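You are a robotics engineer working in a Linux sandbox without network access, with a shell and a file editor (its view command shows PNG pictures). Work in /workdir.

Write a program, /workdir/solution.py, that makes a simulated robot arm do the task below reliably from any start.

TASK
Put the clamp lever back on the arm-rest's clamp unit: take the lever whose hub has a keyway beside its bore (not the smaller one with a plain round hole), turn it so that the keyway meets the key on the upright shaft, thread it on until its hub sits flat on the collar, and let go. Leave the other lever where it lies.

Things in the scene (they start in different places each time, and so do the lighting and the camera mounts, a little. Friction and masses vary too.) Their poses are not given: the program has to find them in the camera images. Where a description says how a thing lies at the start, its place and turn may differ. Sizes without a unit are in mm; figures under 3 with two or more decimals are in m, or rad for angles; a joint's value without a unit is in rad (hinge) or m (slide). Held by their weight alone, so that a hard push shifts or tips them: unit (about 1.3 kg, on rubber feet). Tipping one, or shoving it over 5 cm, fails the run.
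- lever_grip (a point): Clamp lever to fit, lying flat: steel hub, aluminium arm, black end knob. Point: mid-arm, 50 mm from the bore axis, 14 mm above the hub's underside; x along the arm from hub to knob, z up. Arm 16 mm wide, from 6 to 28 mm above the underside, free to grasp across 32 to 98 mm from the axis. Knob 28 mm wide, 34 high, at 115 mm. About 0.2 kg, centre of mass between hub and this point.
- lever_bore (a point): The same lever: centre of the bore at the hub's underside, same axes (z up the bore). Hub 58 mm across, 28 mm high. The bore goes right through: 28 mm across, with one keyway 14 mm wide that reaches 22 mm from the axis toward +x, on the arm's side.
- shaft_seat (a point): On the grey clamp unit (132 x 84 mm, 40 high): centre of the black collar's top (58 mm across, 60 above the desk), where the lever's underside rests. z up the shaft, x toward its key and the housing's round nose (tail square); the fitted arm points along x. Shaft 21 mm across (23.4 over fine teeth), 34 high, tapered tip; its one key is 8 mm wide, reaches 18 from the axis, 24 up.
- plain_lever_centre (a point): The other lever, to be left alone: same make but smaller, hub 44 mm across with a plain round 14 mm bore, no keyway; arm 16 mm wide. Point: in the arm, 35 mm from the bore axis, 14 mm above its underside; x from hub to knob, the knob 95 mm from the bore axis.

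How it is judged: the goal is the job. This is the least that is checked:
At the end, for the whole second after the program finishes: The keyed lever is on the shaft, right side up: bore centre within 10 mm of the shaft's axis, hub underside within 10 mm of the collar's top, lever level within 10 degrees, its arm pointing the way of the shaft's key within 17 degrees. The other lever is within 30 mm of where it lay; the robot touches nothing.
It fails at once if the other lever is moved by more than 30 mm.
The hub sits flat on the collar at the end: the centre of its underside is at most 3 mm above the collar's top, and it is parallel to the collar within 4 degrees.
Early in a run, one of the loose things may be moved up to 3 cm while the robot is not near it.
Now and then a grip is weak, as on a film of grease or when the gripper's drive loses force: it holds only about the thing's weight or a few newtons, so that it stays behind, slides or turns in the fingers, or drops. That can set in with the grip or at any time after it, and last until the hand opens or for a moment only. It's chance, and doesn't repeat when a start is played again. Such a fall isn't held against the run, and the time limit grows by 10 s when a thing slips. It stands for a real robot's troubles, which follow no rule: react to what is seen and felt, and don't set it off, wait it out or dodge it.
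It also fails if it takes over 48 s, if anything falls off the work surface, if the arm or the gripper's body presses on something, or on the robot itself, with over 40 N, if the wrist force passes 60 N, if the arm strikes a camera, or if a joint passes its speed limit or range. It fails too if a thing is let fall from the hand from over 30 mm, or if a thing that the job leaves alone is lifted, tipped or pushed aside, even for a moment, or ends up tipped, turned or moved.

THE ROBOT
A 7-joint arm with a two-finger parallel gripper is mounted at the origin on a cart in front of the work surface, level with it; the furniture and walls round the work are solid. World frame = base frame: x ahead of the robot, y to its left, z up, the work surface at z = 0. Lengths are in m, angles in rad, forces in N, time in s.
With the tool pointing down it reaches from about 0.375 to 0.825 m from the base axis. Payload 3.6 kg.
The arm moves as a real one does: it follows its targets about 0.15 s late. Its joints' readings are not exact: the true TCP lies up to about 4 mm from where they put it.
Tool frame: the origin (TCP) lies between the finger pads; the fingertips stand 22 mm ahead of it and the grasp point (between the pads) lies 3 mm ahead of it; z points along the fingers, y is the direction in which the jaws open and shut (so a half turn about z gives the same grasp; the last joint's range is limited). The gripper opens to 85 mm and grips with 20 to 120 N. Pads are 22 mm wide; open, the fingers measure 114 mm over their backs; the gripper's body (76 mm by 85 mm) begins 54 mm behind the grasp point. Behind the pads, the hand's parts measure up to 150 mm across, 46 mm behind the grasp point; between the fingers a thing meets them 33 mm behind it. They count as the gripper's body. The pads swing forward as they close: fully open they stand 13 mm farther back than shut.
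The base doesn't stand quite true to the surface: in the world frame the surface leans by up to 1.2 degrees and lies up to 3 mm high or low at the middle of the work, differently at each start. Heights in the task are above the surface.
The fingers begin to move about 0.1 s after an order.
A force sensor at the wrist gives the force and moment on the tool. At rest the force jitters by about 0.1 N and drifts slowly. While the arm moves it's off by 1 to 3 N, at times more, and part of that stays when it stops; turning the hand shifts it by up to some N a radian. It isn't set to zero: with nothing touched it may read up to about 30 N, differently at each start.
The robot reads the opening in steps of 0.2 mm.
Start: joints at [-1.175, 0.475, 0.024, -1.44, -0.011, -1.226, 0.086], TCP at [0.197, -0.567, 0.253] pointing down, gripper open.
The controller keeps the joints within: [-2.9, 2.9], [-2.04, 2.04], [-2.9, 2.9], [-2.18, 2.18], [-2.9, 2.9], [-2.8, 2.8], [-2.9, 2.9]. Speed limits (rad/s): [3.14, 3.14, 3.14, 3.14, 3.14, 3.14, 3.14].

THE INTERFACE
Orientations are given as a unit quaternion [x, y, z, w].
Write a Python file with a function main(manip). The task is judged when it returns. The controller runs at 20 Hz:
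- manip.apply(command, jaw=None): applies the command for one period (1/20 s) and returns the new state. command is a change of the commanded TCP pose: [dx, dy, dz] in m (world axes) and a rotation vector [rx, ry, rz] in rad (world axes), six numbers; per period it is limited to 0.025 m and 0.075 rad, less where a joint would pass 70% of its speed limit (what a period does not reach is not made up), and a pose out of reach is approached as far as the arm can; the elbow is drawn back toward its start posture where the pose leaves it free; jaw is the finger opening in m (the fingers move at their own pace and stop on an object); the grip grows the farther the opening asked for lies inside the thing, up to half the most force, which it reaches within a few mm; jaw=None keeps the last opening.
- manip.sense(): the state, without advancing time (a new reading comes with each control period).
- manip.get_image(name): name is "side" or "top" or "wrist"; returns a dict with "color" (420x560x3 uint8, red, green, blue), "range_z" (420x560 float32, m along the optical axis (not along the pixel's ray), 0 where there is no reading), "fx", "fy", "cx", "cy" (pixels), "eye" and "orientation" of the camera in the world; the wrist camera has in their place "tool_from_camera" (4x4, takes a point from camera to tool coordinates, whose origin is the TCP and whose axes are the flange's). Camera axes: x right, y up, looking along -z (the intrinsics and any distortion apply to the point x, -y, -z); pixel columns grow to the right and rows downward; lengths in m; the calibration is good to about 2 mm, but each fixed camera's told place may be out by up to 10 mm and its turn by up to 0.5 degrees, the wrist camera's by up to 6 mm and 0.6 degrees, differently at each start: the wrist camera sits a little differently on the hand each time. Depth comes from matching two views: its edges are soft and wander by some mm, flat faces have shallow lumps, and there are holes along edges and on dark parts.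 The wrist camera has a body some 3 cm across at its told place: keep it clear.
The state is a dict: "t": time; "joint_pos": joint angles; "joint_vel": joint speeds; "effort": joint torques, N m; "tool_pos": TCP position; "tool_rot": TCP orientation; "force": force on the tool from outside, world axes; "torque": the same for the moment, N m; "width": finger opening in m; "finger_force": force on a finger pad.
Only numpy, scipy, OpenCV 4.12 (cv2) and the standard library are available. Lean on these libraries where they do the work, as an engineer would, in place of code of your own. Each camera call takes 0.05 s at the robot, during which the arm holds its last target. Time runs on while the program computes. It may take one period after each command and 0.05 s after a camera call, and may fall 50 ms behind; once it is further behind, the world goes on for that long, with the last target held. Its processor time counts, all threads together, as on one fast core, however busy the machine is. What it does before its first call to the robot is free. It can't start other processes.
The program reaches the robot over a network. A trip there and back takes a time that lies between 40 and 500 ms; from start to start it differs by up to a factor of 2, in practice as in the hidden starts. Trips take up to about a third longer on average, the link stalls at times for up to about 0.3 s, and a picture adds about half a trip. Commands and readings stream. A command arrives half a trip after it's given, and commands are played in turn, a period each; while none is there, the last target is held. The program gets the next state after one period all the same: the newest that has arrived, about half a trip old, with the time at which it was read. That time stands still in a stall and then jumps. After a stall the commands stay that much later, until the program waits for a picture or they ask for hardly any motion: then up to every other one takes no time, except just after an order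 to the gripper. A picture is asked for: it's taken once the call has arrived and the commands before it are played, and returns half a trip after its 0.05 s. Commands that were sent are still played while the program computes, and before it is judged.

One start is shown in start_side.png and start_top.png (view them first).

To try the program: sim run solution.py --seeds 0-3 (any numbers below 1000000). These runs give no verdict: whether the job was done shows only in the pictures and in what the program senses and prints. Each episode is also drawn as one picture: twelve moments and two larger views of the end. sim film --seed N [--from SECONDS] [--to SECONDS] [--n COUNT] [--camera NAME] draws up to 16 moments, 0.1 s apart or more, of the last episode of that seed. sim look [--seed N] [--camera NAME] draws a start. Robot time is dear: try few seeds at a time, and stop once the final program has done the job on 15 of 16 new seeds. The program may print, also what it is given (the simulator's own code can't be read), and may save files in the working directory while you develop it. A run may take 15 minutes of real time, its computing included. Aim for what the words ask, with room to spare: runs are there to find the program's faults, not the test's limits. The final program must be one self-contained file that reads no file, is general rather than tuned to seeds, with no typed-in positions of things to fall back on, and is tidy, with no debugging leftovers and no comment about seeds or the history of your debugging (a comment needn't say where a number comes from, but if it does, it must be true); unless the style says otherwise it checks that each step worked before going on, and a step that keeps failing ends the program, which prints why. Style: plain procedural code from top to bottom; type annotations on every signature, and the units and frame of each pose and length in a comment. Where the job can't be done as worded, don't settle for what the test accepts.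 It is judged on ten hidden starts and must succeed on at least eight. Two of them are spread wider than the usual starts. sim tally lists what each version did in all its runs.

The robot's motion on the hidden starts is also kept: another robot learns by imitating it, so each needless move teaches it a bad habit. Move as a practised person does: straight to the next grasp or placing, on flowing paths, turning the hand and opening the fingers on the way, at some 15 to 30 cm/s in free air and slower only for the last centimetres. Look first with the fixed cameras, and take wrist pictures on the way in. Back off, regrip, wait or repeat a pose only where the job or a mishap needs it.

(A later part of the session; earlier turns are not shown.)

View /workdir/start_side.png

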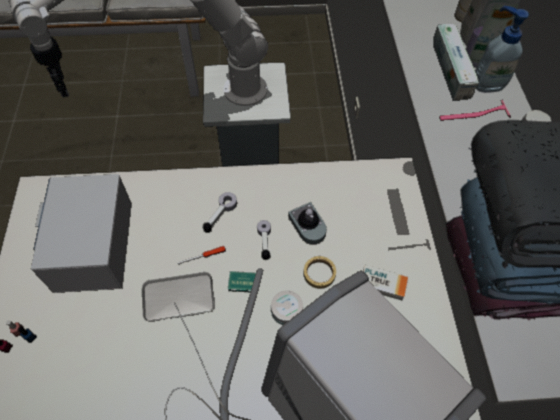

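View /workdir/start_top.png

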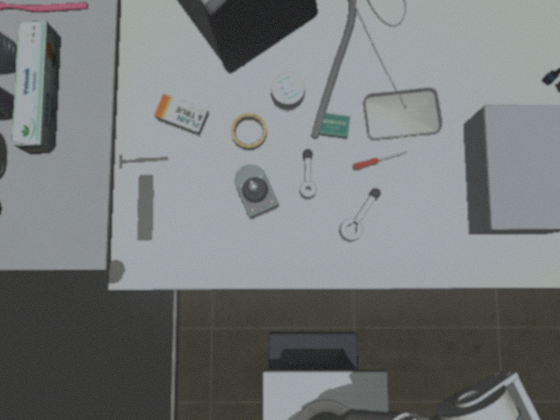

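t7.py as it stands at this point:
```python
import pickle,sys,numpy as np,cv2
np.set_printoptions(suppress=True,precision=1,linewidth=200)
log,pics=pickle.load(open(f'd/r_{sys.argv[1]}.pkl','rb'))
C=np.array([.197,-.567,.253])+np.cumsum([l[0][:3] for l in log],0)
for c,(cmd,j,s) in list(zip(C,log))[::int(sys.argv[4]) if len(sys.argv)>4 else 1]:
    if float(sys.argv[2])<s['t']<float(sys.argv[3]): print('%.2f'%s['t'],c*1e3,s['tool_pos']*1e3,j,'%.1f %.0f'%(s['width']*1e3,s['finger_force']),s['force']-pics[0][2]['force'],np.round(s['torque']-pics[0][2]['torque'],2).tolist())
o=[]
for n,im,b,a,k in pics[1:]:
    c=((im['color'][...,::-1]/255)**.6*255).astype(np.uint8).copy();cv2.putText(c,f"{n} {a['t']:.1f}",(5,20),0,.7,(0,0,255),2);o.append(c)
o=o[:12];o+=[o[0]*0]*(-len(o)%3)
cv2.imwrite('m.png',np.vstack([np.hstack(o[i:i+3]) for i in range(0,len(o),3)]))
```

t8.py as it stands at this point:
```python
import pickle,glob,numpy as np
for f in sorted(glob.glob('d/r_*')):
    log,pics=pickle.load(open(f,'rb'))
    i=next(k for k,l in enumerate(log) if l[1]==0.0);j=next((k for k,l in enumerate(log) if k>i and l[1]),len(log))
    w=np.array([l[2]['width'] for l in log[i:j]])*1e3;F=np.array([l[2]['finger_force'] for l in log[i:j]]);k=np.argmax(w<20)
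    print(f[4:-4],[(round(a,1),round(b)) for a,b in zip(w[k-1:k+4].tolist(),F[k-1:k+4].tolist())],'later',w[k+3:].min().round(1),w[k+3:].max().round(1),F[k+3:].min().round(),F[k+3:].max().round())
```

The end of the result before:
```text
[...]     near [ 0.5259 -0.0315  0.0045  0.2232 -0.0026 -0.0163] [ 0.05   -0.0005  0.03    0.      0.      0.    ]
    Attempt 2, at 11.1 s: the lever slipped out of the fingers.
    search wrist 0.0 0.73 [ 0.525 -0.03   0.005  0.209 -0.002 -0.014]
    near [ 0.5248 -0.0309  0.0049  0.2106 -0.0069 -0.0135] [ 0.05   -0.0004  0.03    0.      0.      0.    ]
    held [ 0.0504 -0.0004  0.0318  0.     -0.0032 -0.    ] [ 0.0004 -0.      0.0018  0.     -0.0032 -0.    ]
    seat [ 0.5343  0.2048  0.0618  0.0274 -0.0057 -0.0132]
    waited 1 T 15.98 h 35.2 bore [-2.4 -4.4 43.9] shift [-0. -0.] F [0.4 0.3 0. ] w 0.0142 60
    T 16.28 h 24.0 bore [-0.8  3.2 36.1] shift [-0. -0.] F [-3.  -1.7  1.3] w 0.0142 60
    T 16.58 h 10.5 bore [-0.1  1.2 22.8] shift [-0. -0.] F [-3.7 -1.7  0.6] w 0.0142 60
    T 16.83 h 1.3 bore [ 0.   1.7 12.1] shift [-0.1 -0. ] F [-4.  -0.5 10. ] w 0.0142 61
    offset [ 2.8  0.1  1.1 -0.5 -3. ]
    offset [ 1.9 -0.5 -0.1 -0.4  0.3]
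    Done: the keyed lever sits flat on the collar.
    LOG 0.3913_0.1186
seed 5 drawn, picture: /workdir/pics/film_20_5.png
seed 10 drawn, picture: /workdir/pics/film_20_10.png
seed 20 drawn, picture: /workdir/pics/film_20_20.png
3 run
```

```bash
cd /workdir; python3 t7.py 0.4096_0.0781 3.9 10.5 3; cp m.png m2.png;  python3 t7.py 0.3913_0.1186 5.2 11.2 3;python3 t7.py 0.3913_0.1186 15.3 17.6 1
```

View /workdir/m.png

View /workdir/m2.png

```text
3.93 [ 437.3 -103.1   29.4] [ 437.3 -102.6   34.5] 0.0 40.1 0 [0.5 0.1 0.3] [0.03, -0.01, 0.01]
4.08 [ 437.3 -103.1   29.4] [ 437.3 -102.7   30.6] 0.0 31.6 0 [-0.2  0.4 -0.3] [0.01, -0.03, 0.02]
4.23 [ 437.3 -103.1   29.4] [ 437.1 -102.7   30. ] 0.0 14.6 61 [-0.1  0.5  5.1] [0.05, 0.05, -0.0]
4.38 [ 437.3 -103.1   41.1] [ 437.  -102.7   30. ] 0.0158 14.6 62 [ 2.3 -0.3  5.1] [-0.02, -0.33, -0.01]
4.53 [ 437.3 -103.1   49. ] [ 433.6 -102.2   32.8] 0.0158 15.9 8 [-1.5 -0.4 -3.2] [-0.07, -0.02, 0.01]
4.68 [ 437.3 -103.1   49. ] [ 436.1 -102.6   44.4] 0.0158 15.9 8 [-0.8 -0.4 -2.1] [-0.07, -0.05, 0.01]
5.07 [ 437.3 -103.1   57. ] [ 437.2 -102.7   49. ] 0.0158 15.9 8 [-0.  -0.3 -2.8] [-0.08, -0.05, 0.01]
5.22 [ 437.3 -103.1   76.9] [ 437.1 -102.7   53.2] 0.0158 15.9 8 [-0.4 -0.1 -3. ] [-0.08, -0.05, 0.02]
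5.37 [ 437.3 -103.1  104.9] [ 437.2 -102.8   67.5] 0.0158 15.9 8 [ 0.7  0.3 -4.2] [-0.09, -0.05, 0.02]
5.52 [ 437.3 -103.1  132.9] [ 437.6 -102.8   91.5] 0.0158 15.9 8 [ 0.3  0.9 -2.7] [-0.08, -0.04, 0.02]
5.67 [ 437.3 -103.1  156.9] [ 437.7 -102.7  118.8] 0.0158 15.9 8 [ 0.5  0.6 -2.3] [-0.08, -0.04, -0.0]
5.82 [ 437.3 -103.1  168.9] [ 437.8 -102.5  144.9] 0.0158 15.9 8 [-0.  -0.8 -2.9] [-0.08, -0.04, 0.01]
5.97 [ 440.  -105.6  170.2] [ 437.6 -102.4  162.5] 0.0158 15.9 8 [-0.8  1.3 -1.1] [-0.06, -0.04, 0.01]
6.12 [ 450.9 -115.7  169.2] [ 438.5 -103.1  169.1] 0.0158 15.9 8 [-0.8  0.  -3.5] [-0.05, -0.03, 0.01]
6.27 [ 468.8 -132.3  165.5] [ 445.7 -109.5  171.7] 0.0158 15.9 8 [-0.3 -1.1 -2.8] [-0.04, -0.01, 0.02]
6.42 [ 485.7 -147.9  155.8] [ 460.  -124.2  169. ] 0.0158 15.9 8 [-0.2 -0.2 -3.3] [-0.06, -0.03, 0.02]
6.57 [ 496.2 -157.6  141.1] [ 477.3 -140.7  162.2] 0.0158 15.9 8 [-1.4 -0.5 -2.9] [-0.09, -0.03, 0.01]
6.72 [ 499.5 -160.7  131.4] [ 490.4 -153.6  149.4] 0.0158 15.9 8 [ 0.9 -0.3 -1.3] [-0.11, -0.07, 0.0]
6.87 [ 500.4 -163.7  127.6] [ 496.  -162.6  137.1] 0.0158 15.9 8 [-0.6 -2.1 -1.8] [-0.31, -0.05, 0.01]
7.02 [ 502.5 -172.2  120. ] [ 499.5 -161.8  131. ] 0.0158 15.9 8 [-0.1  0.3 -2.5] [-0.1, -0.03, 0.02]
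7.17 [ 504.4 -180.1  112.3] [ 502.6 -165.1  124.2] 0.0158 15.9 8 [-0.3 -0.6 -3.7] [-0.1, -0.04, 0.01]
7.32 [ 506.3 -187.6  104.7] [ 504.  -174.5  116.6] 0.0158 15.9 8 [ 0.2 -0.1 -1.7] [-0.1, -0.05, 0.02]
7.47 [ 508.  -194.6   97.1] [ 505.6 -183.1  108.9] 0.0158 15.9 8 [-0.1  1.3 -2.9] [-0.09, -0.03, 0.01]
7.62 [ 509.6 -201.1   89.4] [ 507.3 -190.5  101.3] 0.0158 15.9 8 [-0.3 -0.1 -1.8] [-0.1, -0.07, 0.02]
7.77 [ 511.1 -207.1   81.8] [ 509.  -197.3   93.6] 0.0158 15.9 8 [-0.1 -0.5 -2. ] [-0.1, -0.04, 0.0]
7.92 [ 512.4 -212.6   74.2] [ 510.5 -203.5   86. ] 0.0158 15.9 8 [-0.3 -1.5 -1.7] [-0.1, -0.05, -0.01]
8.07 [ 513.6 -217.6   66.6] [ 511.9 -209.3   78.4] 0.0158 15.9 8 [-0.  -0.6 -2.6] [-0.1, -0.04, 0.01]
8.22 [ 514.7 -222.1   59.1] [ 513.2 -214.6   70.8] 0.0158 15.9 8 [-1.7  0.3 -2.1] [-0.09, -0.05, 0.02]
8.37 [ 515.6 -226.1   51.5] [ 514.3 -219.4   63.3] 0.0158 15.9 8 [-0.8  0.3 -2.2] [-0.1, -0.03, 0.01]
8.52 [ 516.3 -229.    45.3] [ 515.3 -223.7   55.7] 0.0158 15.9 8 [ 0.4 -0.4 -2.4] [-0.08, -0.05, 0.02]
8.67 [ 516.8 -230.9   40.8] [ 516.1 -227.2   48.8] 0.0158 15.9 8 [-0.6 -0.5 -1.7] [-0.1, -0.03, 0.01]
8.82 [ 517.  -232.2   37.6] [ 516.6 -229.5   43.5] 0.0158 15.9 8 [-0.3  0.1 -3.2] [-0.09, -0.06, 0.01]
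8.97 [ 517.3 -233.3   34.5] [ 517.1 -231.1   39.6] 0.0158 15.9 8 [-0.6  0.1 -2.7] [-0.1, -0.04, 0.01]
9.12 [ 517.5 -234.3   31.5] [ 517.3 -232.3   36.4] 0.0158 15.9 8 [ 0.2 -0.3 -2.1] [-0.09, -0.05, 0.01]
9.27 [ 517.7 -235.2   28.5] [ 517.6 -233.4   33.4] 0.0158 15.9 8 [-0.3 -0.5 -2.6] [-0.09, -0.06, 0.03]
9.42 [ 517.9 -236.    25.5] [ 517.8 -234.4   30.3] 0.0158 15.9 8 [-0.3 -0.4 -2.2] [-0.09, -0.05, 0.01]
9.57 [ 517.9 -236.    25.5] [ 517.9 -235.2   27.5] 0.04 15.9 10 [-0.1  2.2 12.8] [0.39, -0.26, 0.0]
9.72 [ 517.9 -236.    26.8] [ 518.3 -235.7   26.4] None 31.6 0 [-0.   0.2  0.2] [-0.0, -0.02, 0.0]
9.87 [ 517.9 -236.    38.7] [ 518.3 -235.8   26.2] None 40.1 0 [-0.3  0.2  0.2] [-0.0, -0.02, 0.01]
10.02 [ 517.9 -236.    62.5] [ 516.9 -235.2   30. ] None 40.1 0 [-1.7  0.9 -1.6] [0.01, -0.02, 0.0]
10.17 [ 517.9 -236.    82.3] [ 517.8 -235.3   49. ] None 40.1 0 [-0.5 -0.1  1. ] [-0.0, -0.02, 0.01]
10.32 [ 517.9 -236.    90.2] [ 518.5 -236.1   72. ] None 40.1 0 [-1.1 -0.7  0.8] [-0.02, -0.01, 0.01]
10.47 [ 516.1 -229.1   89.9] [ 518.2 -236.3   85.9] 0.04 40.1 0 [ 0.7 -1.5 -0. ] [-0.02, -0.03, 0.01]
5.22 [533.3 -81.7 177.4] [ 526.9 -130.7  136.7] None 14.4 62 [-1.  -8.6  1.5] [-0.17, -0.06, -0.12]
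5.37 [538.4 -44.6 181.4] [ 530.2 -107.4  162.9] None 14.4 62 [-1.5 -9.8 -1.8] [-0.08, -0.1, -0.09]
5.52 [543.5  -7.5 180.2] [535.3 -72.7 175.5] 0.019 14.4 62 [-2.4 -6.6  0.6] [-0.06, -0.09, -0.05]
5.67 [546.9  17.2 177.3] [541.2 -33.9 181.2] 0.019 18.9 0 [-4.4 -5.3  2.2] [-0.09, -0.05, 0.02]
5.82 [546.9  17.2 177.3] [545.9   1.8 180.6] 0.019 19.1 0 [-1.2 -4.6 -1.1] [-0.06, -0.04, 0.04]
5.97 [546.9  17.2 177.3] [547.2  20.2 179.4] 0.019 19.1 0 [-2.6 -4.8  0.3] [-0.08, -0.03, 0.06]
6.39 [547.   17.1 169.8] [546.6  15.1 177.8] None 19.1 0 [-3.  -3.3  0.2] [0.01, -0.01, 0.06]
6.54 [547.1  16.8 155. ] [547.3  16.  176.2] None 8.3 0 [-2.2 -5.4 -0.5] [-0.09, -0.02, 0.07]
6.69 [547.1  16.8 155. ] [549.2  17.1 166.2] 0.04 0.0 0 [-2.9 -3.6  0.5] [-0.07, -0.03, 0.07]
6.84 [547.1  16.8 155. ] [547.9  17.2 157.3] 0.04 3.6 0 [-2.3 -4.8  0. ] [-0.07, -0.02, 0.07]
6.99 [547.1  16.8 155. ] [547.7  17.2 155.7] 0.04 25.9 0 [-2.5 -4.9  0.3] [-0.07, -0.03, 0.06]
7.14 [543.4  13.3 146.6] [547.6  17.  155.5] 0.04 40.1 0 [-2.3 -5.1  0.1] [-0.07, -0.02, 0.06]
7.29 [537.1   7.4 125.8] [546.5  15.8 152.9] 0.04 40.1 0 [-1.7 -4.1  0.2] [-0.07, -0.03, 0.08]
7.44 [532.7   3.2 107.5] [541.9  12.8 140.2] 0.04 40.1 0 [-0.9 -4.5 -0.2] [-0.07, -0.02, 0.08]
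7.59 [532.2   2.8 102.6] [535.8   7.5 120.6] None 40.1 0 [-1.9 -5.7 -0.7] [-0.08, -0.03, 0.07]
7.74 [532.2   2.8 102.6] [532.1   4.5 107.2] None 40.1 0 [-2.1 -4.7 -0.8] [-0.07, -0.02, 0.07]
8.12 [536.2   0.6 100.4] [532.2   3.1 103.1] 0.04 40.1 0 [-2.4 -4.8  0.2] [-0.08, -0.03, 0.08]
8.27 [545.7  -4.6  93.8] [531.5   2.  101.3] 0.04 40.1 0 [-2.4 -4.7 -0.2] [-0.07, -0.01, 0.07]
8.42 [557.6 -11.1  82.6] [537.9  -1.5  97.9] 0.04 40.1 0 [-2.6 -4.8  0.6] [-0.07, -0.01, 0.07]
8.57 [566.7 -16.1  68.5] [548.2  -7.   90. ] 0.04 40.1 0 [-3.1 -5.5 -1. ] [-0.08, -0.04, 0.09]
8.72 [572.1 -19.1  52.1] [558.3 -12.   78.2] 0.04 40.1 0 [-3.  -4.1 -0.4] [-0.07, -0.02, 0.09]
8.87 [574.3 -20.3  39.7] [567.5 -16.2  63.6] 0.04 40.1 0 [-3.7 -3.7  0.8] [-0.07, -0.03, 0.11]
9.02 [574.6 -20.5  34.6] [571.9 -18.7  48.7] 0.04 40.1 0 [-3.2 -2.9 -0.7] [-0.07, -0.03, 0.12]
9.17 [574.6 -20.5  34.6] [573.8 -20.4  39.1] 0.0 40.1 0 [-3.  -3.7 -0.7] [-0.07, -0.02, 0.11]
9.32 [574.6 -20.5  34.6] [574.6 -20.8  35.9] 0.0 29.3 0 [-2.8 -3.4 -0.1] [-0.06, -0.0, 0.12]
9.47 [574.6 -20.5  36.5] [575.2 -20.3  35.7] None 14.4 64 [-2.7 -2.8 11.1] [0.09, -0.0, 0.12]
9.62 [574.6 -20.5  53.6] [575.2 -20.3  35.5] None 14.4 64 [-2.5 -3.3  7.5] [0.03, -0.04, 0.15]
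9.77 [574.6 -20.5  74.4] [573.5 -20.3  38.8] None 15.7 8 [-2.9 -3.6 -0.9] [-0.08, 0.0, 0.15]
9.92 [574.6 -20.5  74.4] [574.4 -20.3  60.5] None 7.8 0 [-1.3 -4.7  1.3] [-0.08, -0.03, 0.12]
10.29 [574.6 -20.5  74.4] [574.6 -20.1  74.2] 0.04 0.0 0 [-2.5 -3.7 -0.1] [-0.06, -0.0, 0.13]
10.44 [574.6 -20.5  74.4] [574.6 -20.2  74.4] 0.04 0.0 0 [-2.6 -3.6  0.1] [-0.06, -0.02, 0.12]
10.59 [574.6 -20.5  74.4] [574.8 -20.1  74.7] 0.04 18.2 0 [-2.7 -3.8  0.1] [-0.07, -0.02, 0.13]
10.74 [574.6 -20.5  77.4] [575.1 -20.1  74.9] None 39.4 0 [-2.6 -3.7  0. ] [-0.07, -0.01, 0.13]
10.89 [574.6 -20.5  86.2] [575.2 -20.1  75.6] None 40.1 0 [-2.9 -3.6 -0.3] [-0.06, 0.01, 0.11]
11.04 [574.6 -20.5  94. ] [574.  -20.2  80.3] None 40.1 0 [-3.1 -4.  -1. ] [-0.08, 0.01, 0.12]
11.19 [574.6 -20.5  95. ] [574.5 -20.2  88.7] None 40.1 0 [-3.  -3.9  0.7] [-0.07, 0.0, 0.12]
15.33 [570.4 154.  142.5] [560.7 120.5 142.8] None 14.2 62 [-2.8 -3.6 -0. ] [-0.08, 0.01, 0.13]
15.38 [572.5 161.7 142.2] [562.  125.3 142.7] None 14.2 59 [-1.6 -4.1 -2.5] [-0.12, -0.13, 0.15]
15.43 [574.5 169.4 141.7] [564.8 131.4 142.8] None 14.2 60 [-0.2 -3.8 -0.3] [-0.07, -0.1, 0.14]
15.48 [576.5 177.1 141.2] [566.5 138.2 142.8] None 14.2 60 [-2.  -2.3 -0.4] [-0.08, -0.06, 0.13]
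15.53 [578.4 184.6 140.2] [568.3 145.4 142.7] None 14.2 60 [-3.  -1.6 -2. ] [-0.07, -0.06, 0.13]
15.58 [580.1 191.  139.3] [570.3 153.  142.4] None 14.2 60 [-2.6 -4.  -2. ] [-0.07, -0.07, 0.13]
15.63 [581.5 196.4 138.5] [572.2 160.7 142.1] None 14.2 60 [-2.4 -3.7 -2.2] [-0.05, -0.08, 0.13]
15.68 [582.6 200.6 137.7] [574.2 168.3 141.7] None 14.2 60 [-2.  -4.4 -2.9] [-0.04, -0.08, 0.14]
15.73 [583.5 203.8 137. ] [576.2 175.9 141.1] None 14.2 60 [-3.3 -3.5 -2.2] [-0.04, -0.07, 0.13]
15.78 [584.  205.8 136.4] [577.9 183.  140.3] None 14.2 60 [-1.9 -3.8 -2.8] [-0.01, -0.08, 0.13]
15.83 [584.3 206.8 136. ] [579.4 189.2 139.5] None 14.2 60 [-2.5 -1.2 -1.1] [-0.02, 0.09, 0.14]
15.88 [584.3 206.8 133.7] [579.8 194.  139. ] None 14.2 60 [-6.5 -3.3  3. ] [-0.23, 0.57, 0.15]
15.93 [584.3 206.7 131.5] [581.  198.4 138.4] None 14.2 60 [-4.  -1.6  4.1] [-0.06, 0.47, 0.15]
15.98 [584.3 206.7 129.2] [582.1 202.2 137.8] None 14.2 60 [-2.1 -0.9 -0.8] [0.22, 0.1, 0.08]
16.03 [584.3 206.7 129.2] [582.7 205.2 136.6] None 14.2 60 [-2.8 -2.1 -1.8] [0.02, 0.04, 0.12]
16.08 [584.3 206.7 127. ] [582.3 207.2 135.2] None 14.2 60 [-3.5 -1.5 -1.5] [-0.01, 0.05, 0.13]
16.13 [584.3 206.6 124.7] [582.1 208.7 133.6] None 14.2 60 [-3.  -2.5 -2.4] [-0.05, -0.0, 0.14]
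16.18 [584.3 206.6 122.5] [582.4 209.6 132.1] None 14.2 60 [-4.  -2.2 -2.7] [-0.1, 0.23, 0.14]
16.23 [584.3 206.6 120.2] [582.7 210.  131. ] None 14.2 60 [-6.2 -3.2 -1.8] [-0.27, 0.71, 0.16]
16.28 [584.3 206.5 118. ] [583.4 210.  129.9] None 14.2 60 [-6.2 -4.  -0.4] [-0.33, 0.78, 0.18]
16.33 [584.4 206.5 115.7] [584.1 209.7 128.2] None 14.2 60 [-7.2 -3.9 -0.1] [-0.21, 0.75, 0.14]
16.38 [584.4 206.5 113.5] [584.3 209.1 126. ] None 14.2 60 [-6.6 -3.5 -0.7] [-0.09, 0.85, 0.09]
16.43 [584.4 206.4 111.2] [584.3 208.5 123.6] None 14.2 60 [-6.3 -2.9 -0.2] [-0.07, 0.88, 0.11]
16.48 [584.4 206.4 109. ] [584.4 207.9 121.3] None 14.2 60 [-7.1 -3.4 -0.7] [-0.07, 0.89, 0.12]
16.53 [584.4 206.4 106.7] [584.4 207.6 119. ] None 14.2 60 [-7.2 -3.7 -0.4] [-0.06, 0.92, 0.1]
16.58 [584.4 206.4 104.5] [584.3 207.5 116.6] None 14.2 60 [-6.9 -3.9 -1.2] [-0.02, 0.97, 0.1]
16.63 [584.4 206.3 102.2] [584.3 207.4 114.3] None 14.2 60 [-6.4 -2.3 -1. ] [-0.02, 0.99, 0.11]
16.68 [584.4 206.3 100. ] [584.2 207.6 112. ] None 14.2 60 [-7.6 -2.2 -1.2] [-0.04, 1.02, 0.1]
16.73 [584.4 206.3  98. ] [584.  207.8 109.7] None 14.2 60 [-7.6 -2.3 -0.8] [-0.1, 1.03, 0.13]
16.78 [584.4 206.2  96.4] [583.9 208.1 107.5] None 14.2 60 [-6.9 -2.7  2.3] [-0.09, 1.04, 0.12]
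16.83 [584.4 206.2  95.2] [584.4 208.1 106. ] None 14.2 61 [-7.3 -2.6  8.2] [-0.05, 1.63, 0.11]
16.88 [584.4 206.4 106.1] [585.2 207.8 104.3] None 14.2 61 [-4.6 -2.9  6.9] [-0.04, 1.17, 0.09]
17.16 [584.4 206.4 106.1] [585.5 205.7 101.3] 0.04 14.2 61 [-2.2 -1.5  5.6] [0.17, 0.28, 0.06]
17.21 [584.4 206.4 106.1] [585.2 205.  101.5] 0.04 14.2 61 [-2.5 -1.   4.2] [0.35, 0.25, 0.03]
17.26 [584.4 206.4 106.1] [585.2 205.  101.7] 0.04 14.2 60 [-2.7 -0.6  2.5] [0.41, 0.31, 0.04]
17.31 [584.4 206.4 106.1] [585.  205.1 102.2] 0.04 14.2 60 [-2.4 -2.3  1.7] [0.12, 0.14, 0.09]
17.36 [584.4 206.4 106.1] [584.9 205.  102.6] 0.04 17.8 0 [-2.7 -3.1  0.3] [-0.04, 0.01, 0.14]
17.41 [584.4 206.4 106.1] [584.7 204.6 103.1] 0.04 25.0 0 [-2.4 -3.  -0.3] [-0.05, 0.02, 0.12]
17.46 [584.4 206.4 107.3] [585.  203.9 103.7] None 32.4 0 [-2.4 -3.   0.3] [-0.04, 0.01, 0.14]
17.51 [584.4 206.4 109.7] [585.6 202.7 104.4] None 39.2 0 [-2.6 -3.6  0.4] [-0.08, -0.01, 0.11]
17.56 [584.4 206.4 113.3] [585.5 203.1 104.9] None 40.1 0 [-2.6 -1.8  0.6] [0.0, 0.03, 0.11]
```

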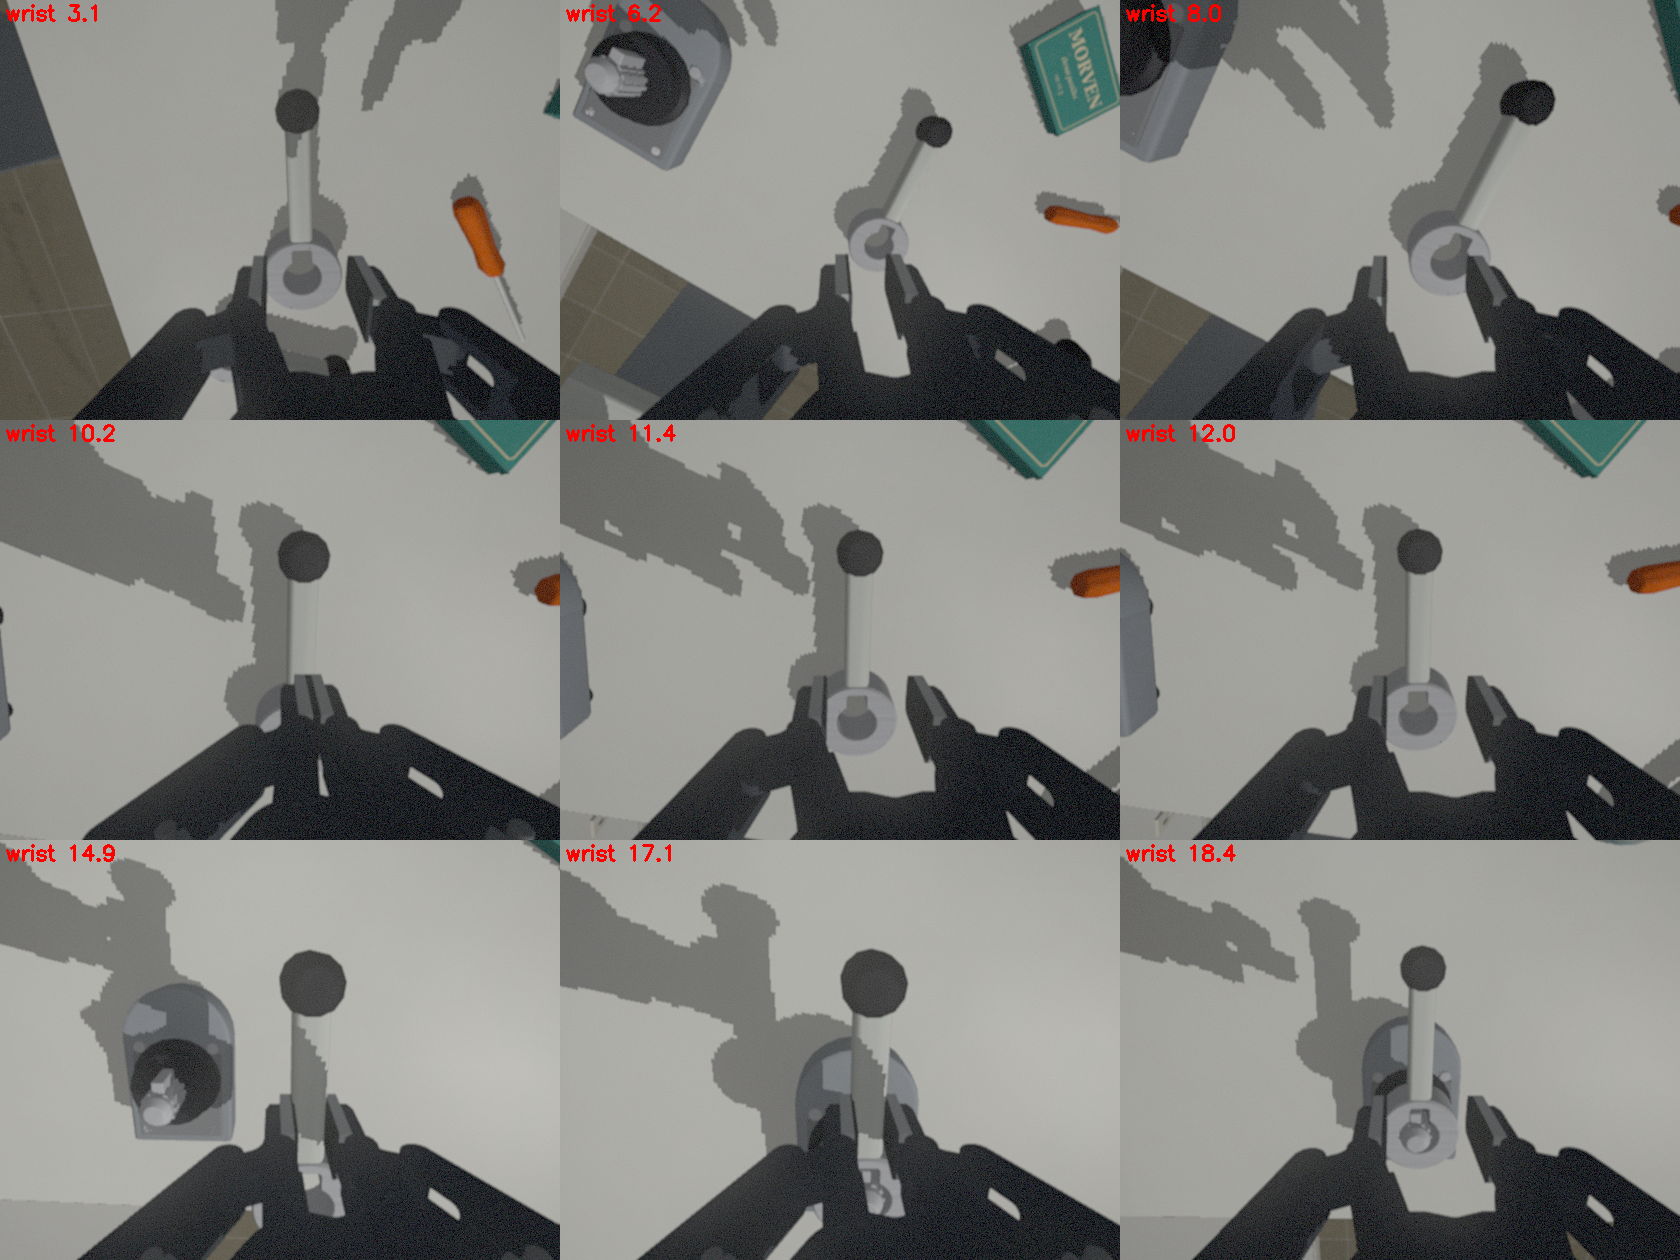

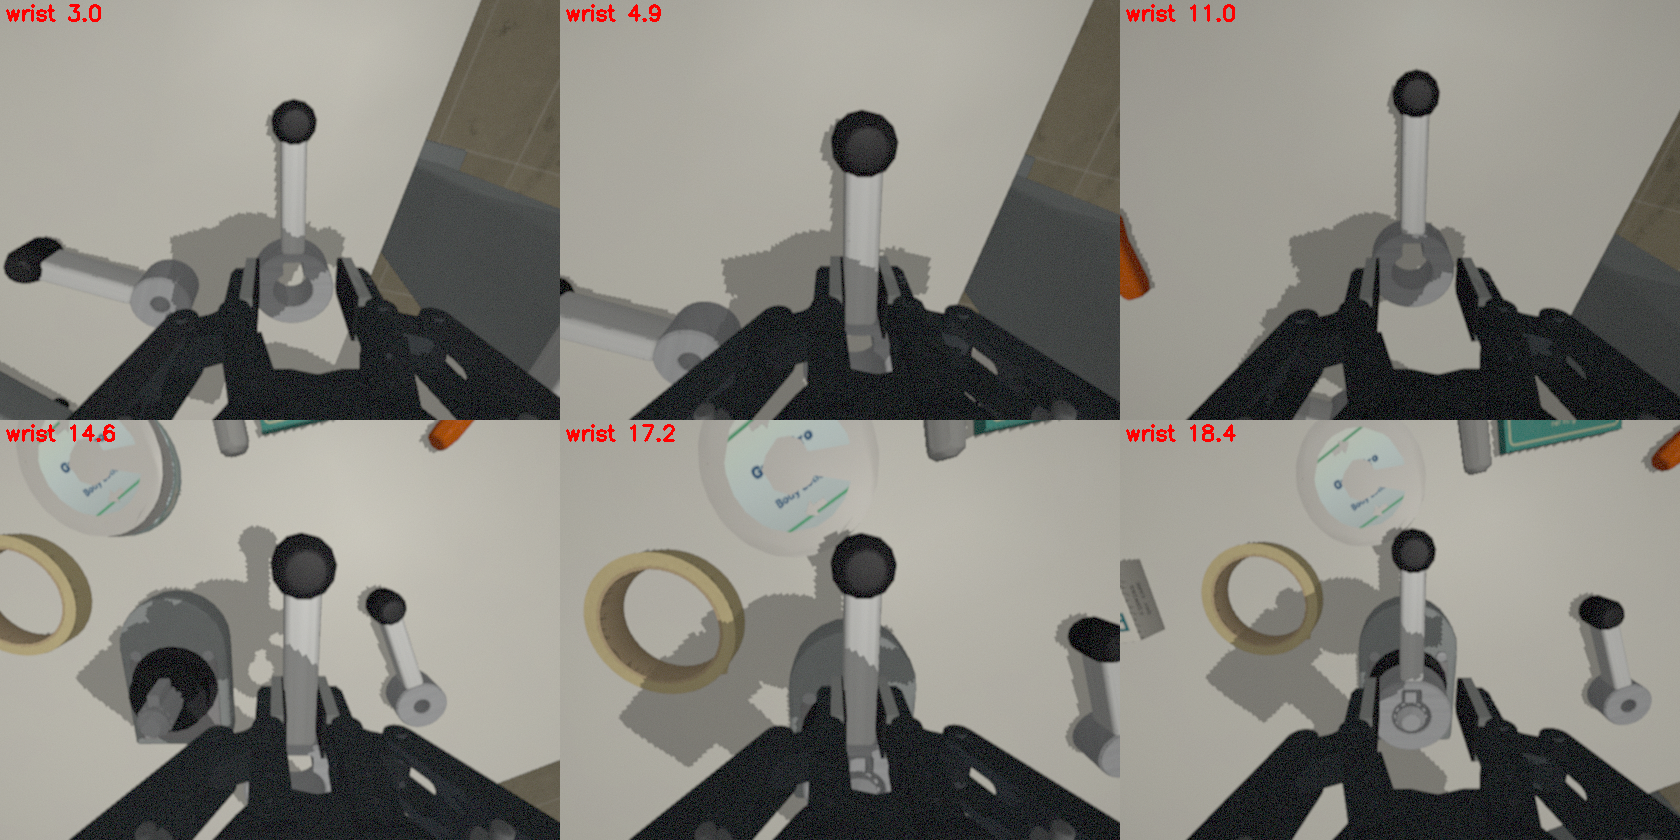

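```bash
cd /workdir; cat > t8.py <<'E'
import pickle,glob,numpy as np,sys,os
np.set_printoptions(suppress=True,precision=1,linewidth=250)
for f in sorted(glob.glob('d/r_*'),key=os.path.getmtime)[-int(sys.argv[1]):]:
    log,pics=pickle.load(open(f,'rb'))
    F=np.array([l[2]['finger_force'] for l in log]);t=np.array([l[2]['t'] for l in log]);on=F>45
    st=np.where(on[1:]&~on[:-1])[0]+1
    for i in st:
        j=i+np.argmin(np.r_[on[i:],False]);g=F[i:j]
        if len(g)>14: d=abs(g[2:]-g[:-2]);print(f[4:-4],'%.1f'%t[i],g[:12],'max step after 10: %.2f at %.2f'%(d[10:-8].max(initial=0),t[i+12+d[10:-8].argmax()] if len(d)>18 else 0),'range',np.ptp(g[10:-8]).round(2) if len(g)>18 else 0)
E
python3 t8.py 20
```

```text
0.3839_0.0689 4.9 [51.9 61.  60.7 60.7 60.5 60.3 60.3 60.3 60.2 60.3 60.3 60.3] max step after 10: 0.15 at 5.93 range 0.26
0.4216_0.0992 4.2 [51.8 62.9 62.5 62.4 62.4 62.2 61.  61.  61.  61.  60.9 60.9] max step after 10: 0.22 at 8.92 range 0.36
0.3760_0.0801 4.7 [61.7 62.6 62.7 62.8 62.9 62.9 61.9 61.7 61.7 61.7 61.7 61.7] max step after 10: 0.35 at 11.62 range 0.45
0.3900_0.0829 5.1 [63.6 63.2 63.4 62.8 62.5 62.2 62.2 62.2 62.2 62.2 62.2 62.2] max step after 10: 0.03 at 6.00 range 0.06
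0.3690_0.0739 4.4 [53.8 63.4 62.8 63.  62.8 61.  61.  61.  61.  61.  61.  61. ] max step after 10: 0.03 at 5.39 range 0.04
0.3619_0.1009 5.0 [63.  63.5 63.8 63.6 63.1 62.9 62.8 62.8 62.8 62.8 62.8 62.8] max step after 10: 0.03 at 5.67 range 0.08
0.3619_0.1009 7.2 [63.5 58.2 59.1 59.2 59.3 59.3 59.3 59.3 59.3 59.2 59.4 59.2] max step after 10: 0.79 at 8.77 range 5.29
0.3619_0.1009 13.8 [66.2 65.3 65.4 65.5 65.6 64.4 63.8 63.8 63.8 63.8 63.8 63.8] max step after 10: 0.04 at 14.75 range 0.08
0.3782_0.0709 4.2 [61.3 61.6 61.6 61.6 61.4 61.  60.7 60.7 60.7 60.7 60.7 60.7] max step after 10: 0.03 at 5.23 range 0.06
0.3782_0.0709 8.9 [60.9 62.  62.1 62.  62.  60.7 60.7 60.7 60.7 60.7 60.7 60.7] max step after 10: 0.03 at 9.78 range 0.1
0.4096_0.0781 12.3 [62.3 62.7 62.8 62.6 62.6 61.4 61.2 61.2 61.2 61.2 61.2 61.2] max step after 10: 0.05 at 13.49 range 0.09
0.3913_0.1186 4.4 [49.5 62.2 62.3 62.3 62.  61.8 61.8 61.8 61.8 61.8 61.8 61.8] max step after 10: 0.03 at 5.12 range 0.04
0.3913_0.1186 13.2 [48.1 65.5 65.  65.  65.  65.  63.4 63.4 63.4 63.4 63.4 63.4] max step after 10: 3.99 at 15.38 range 4.02
```

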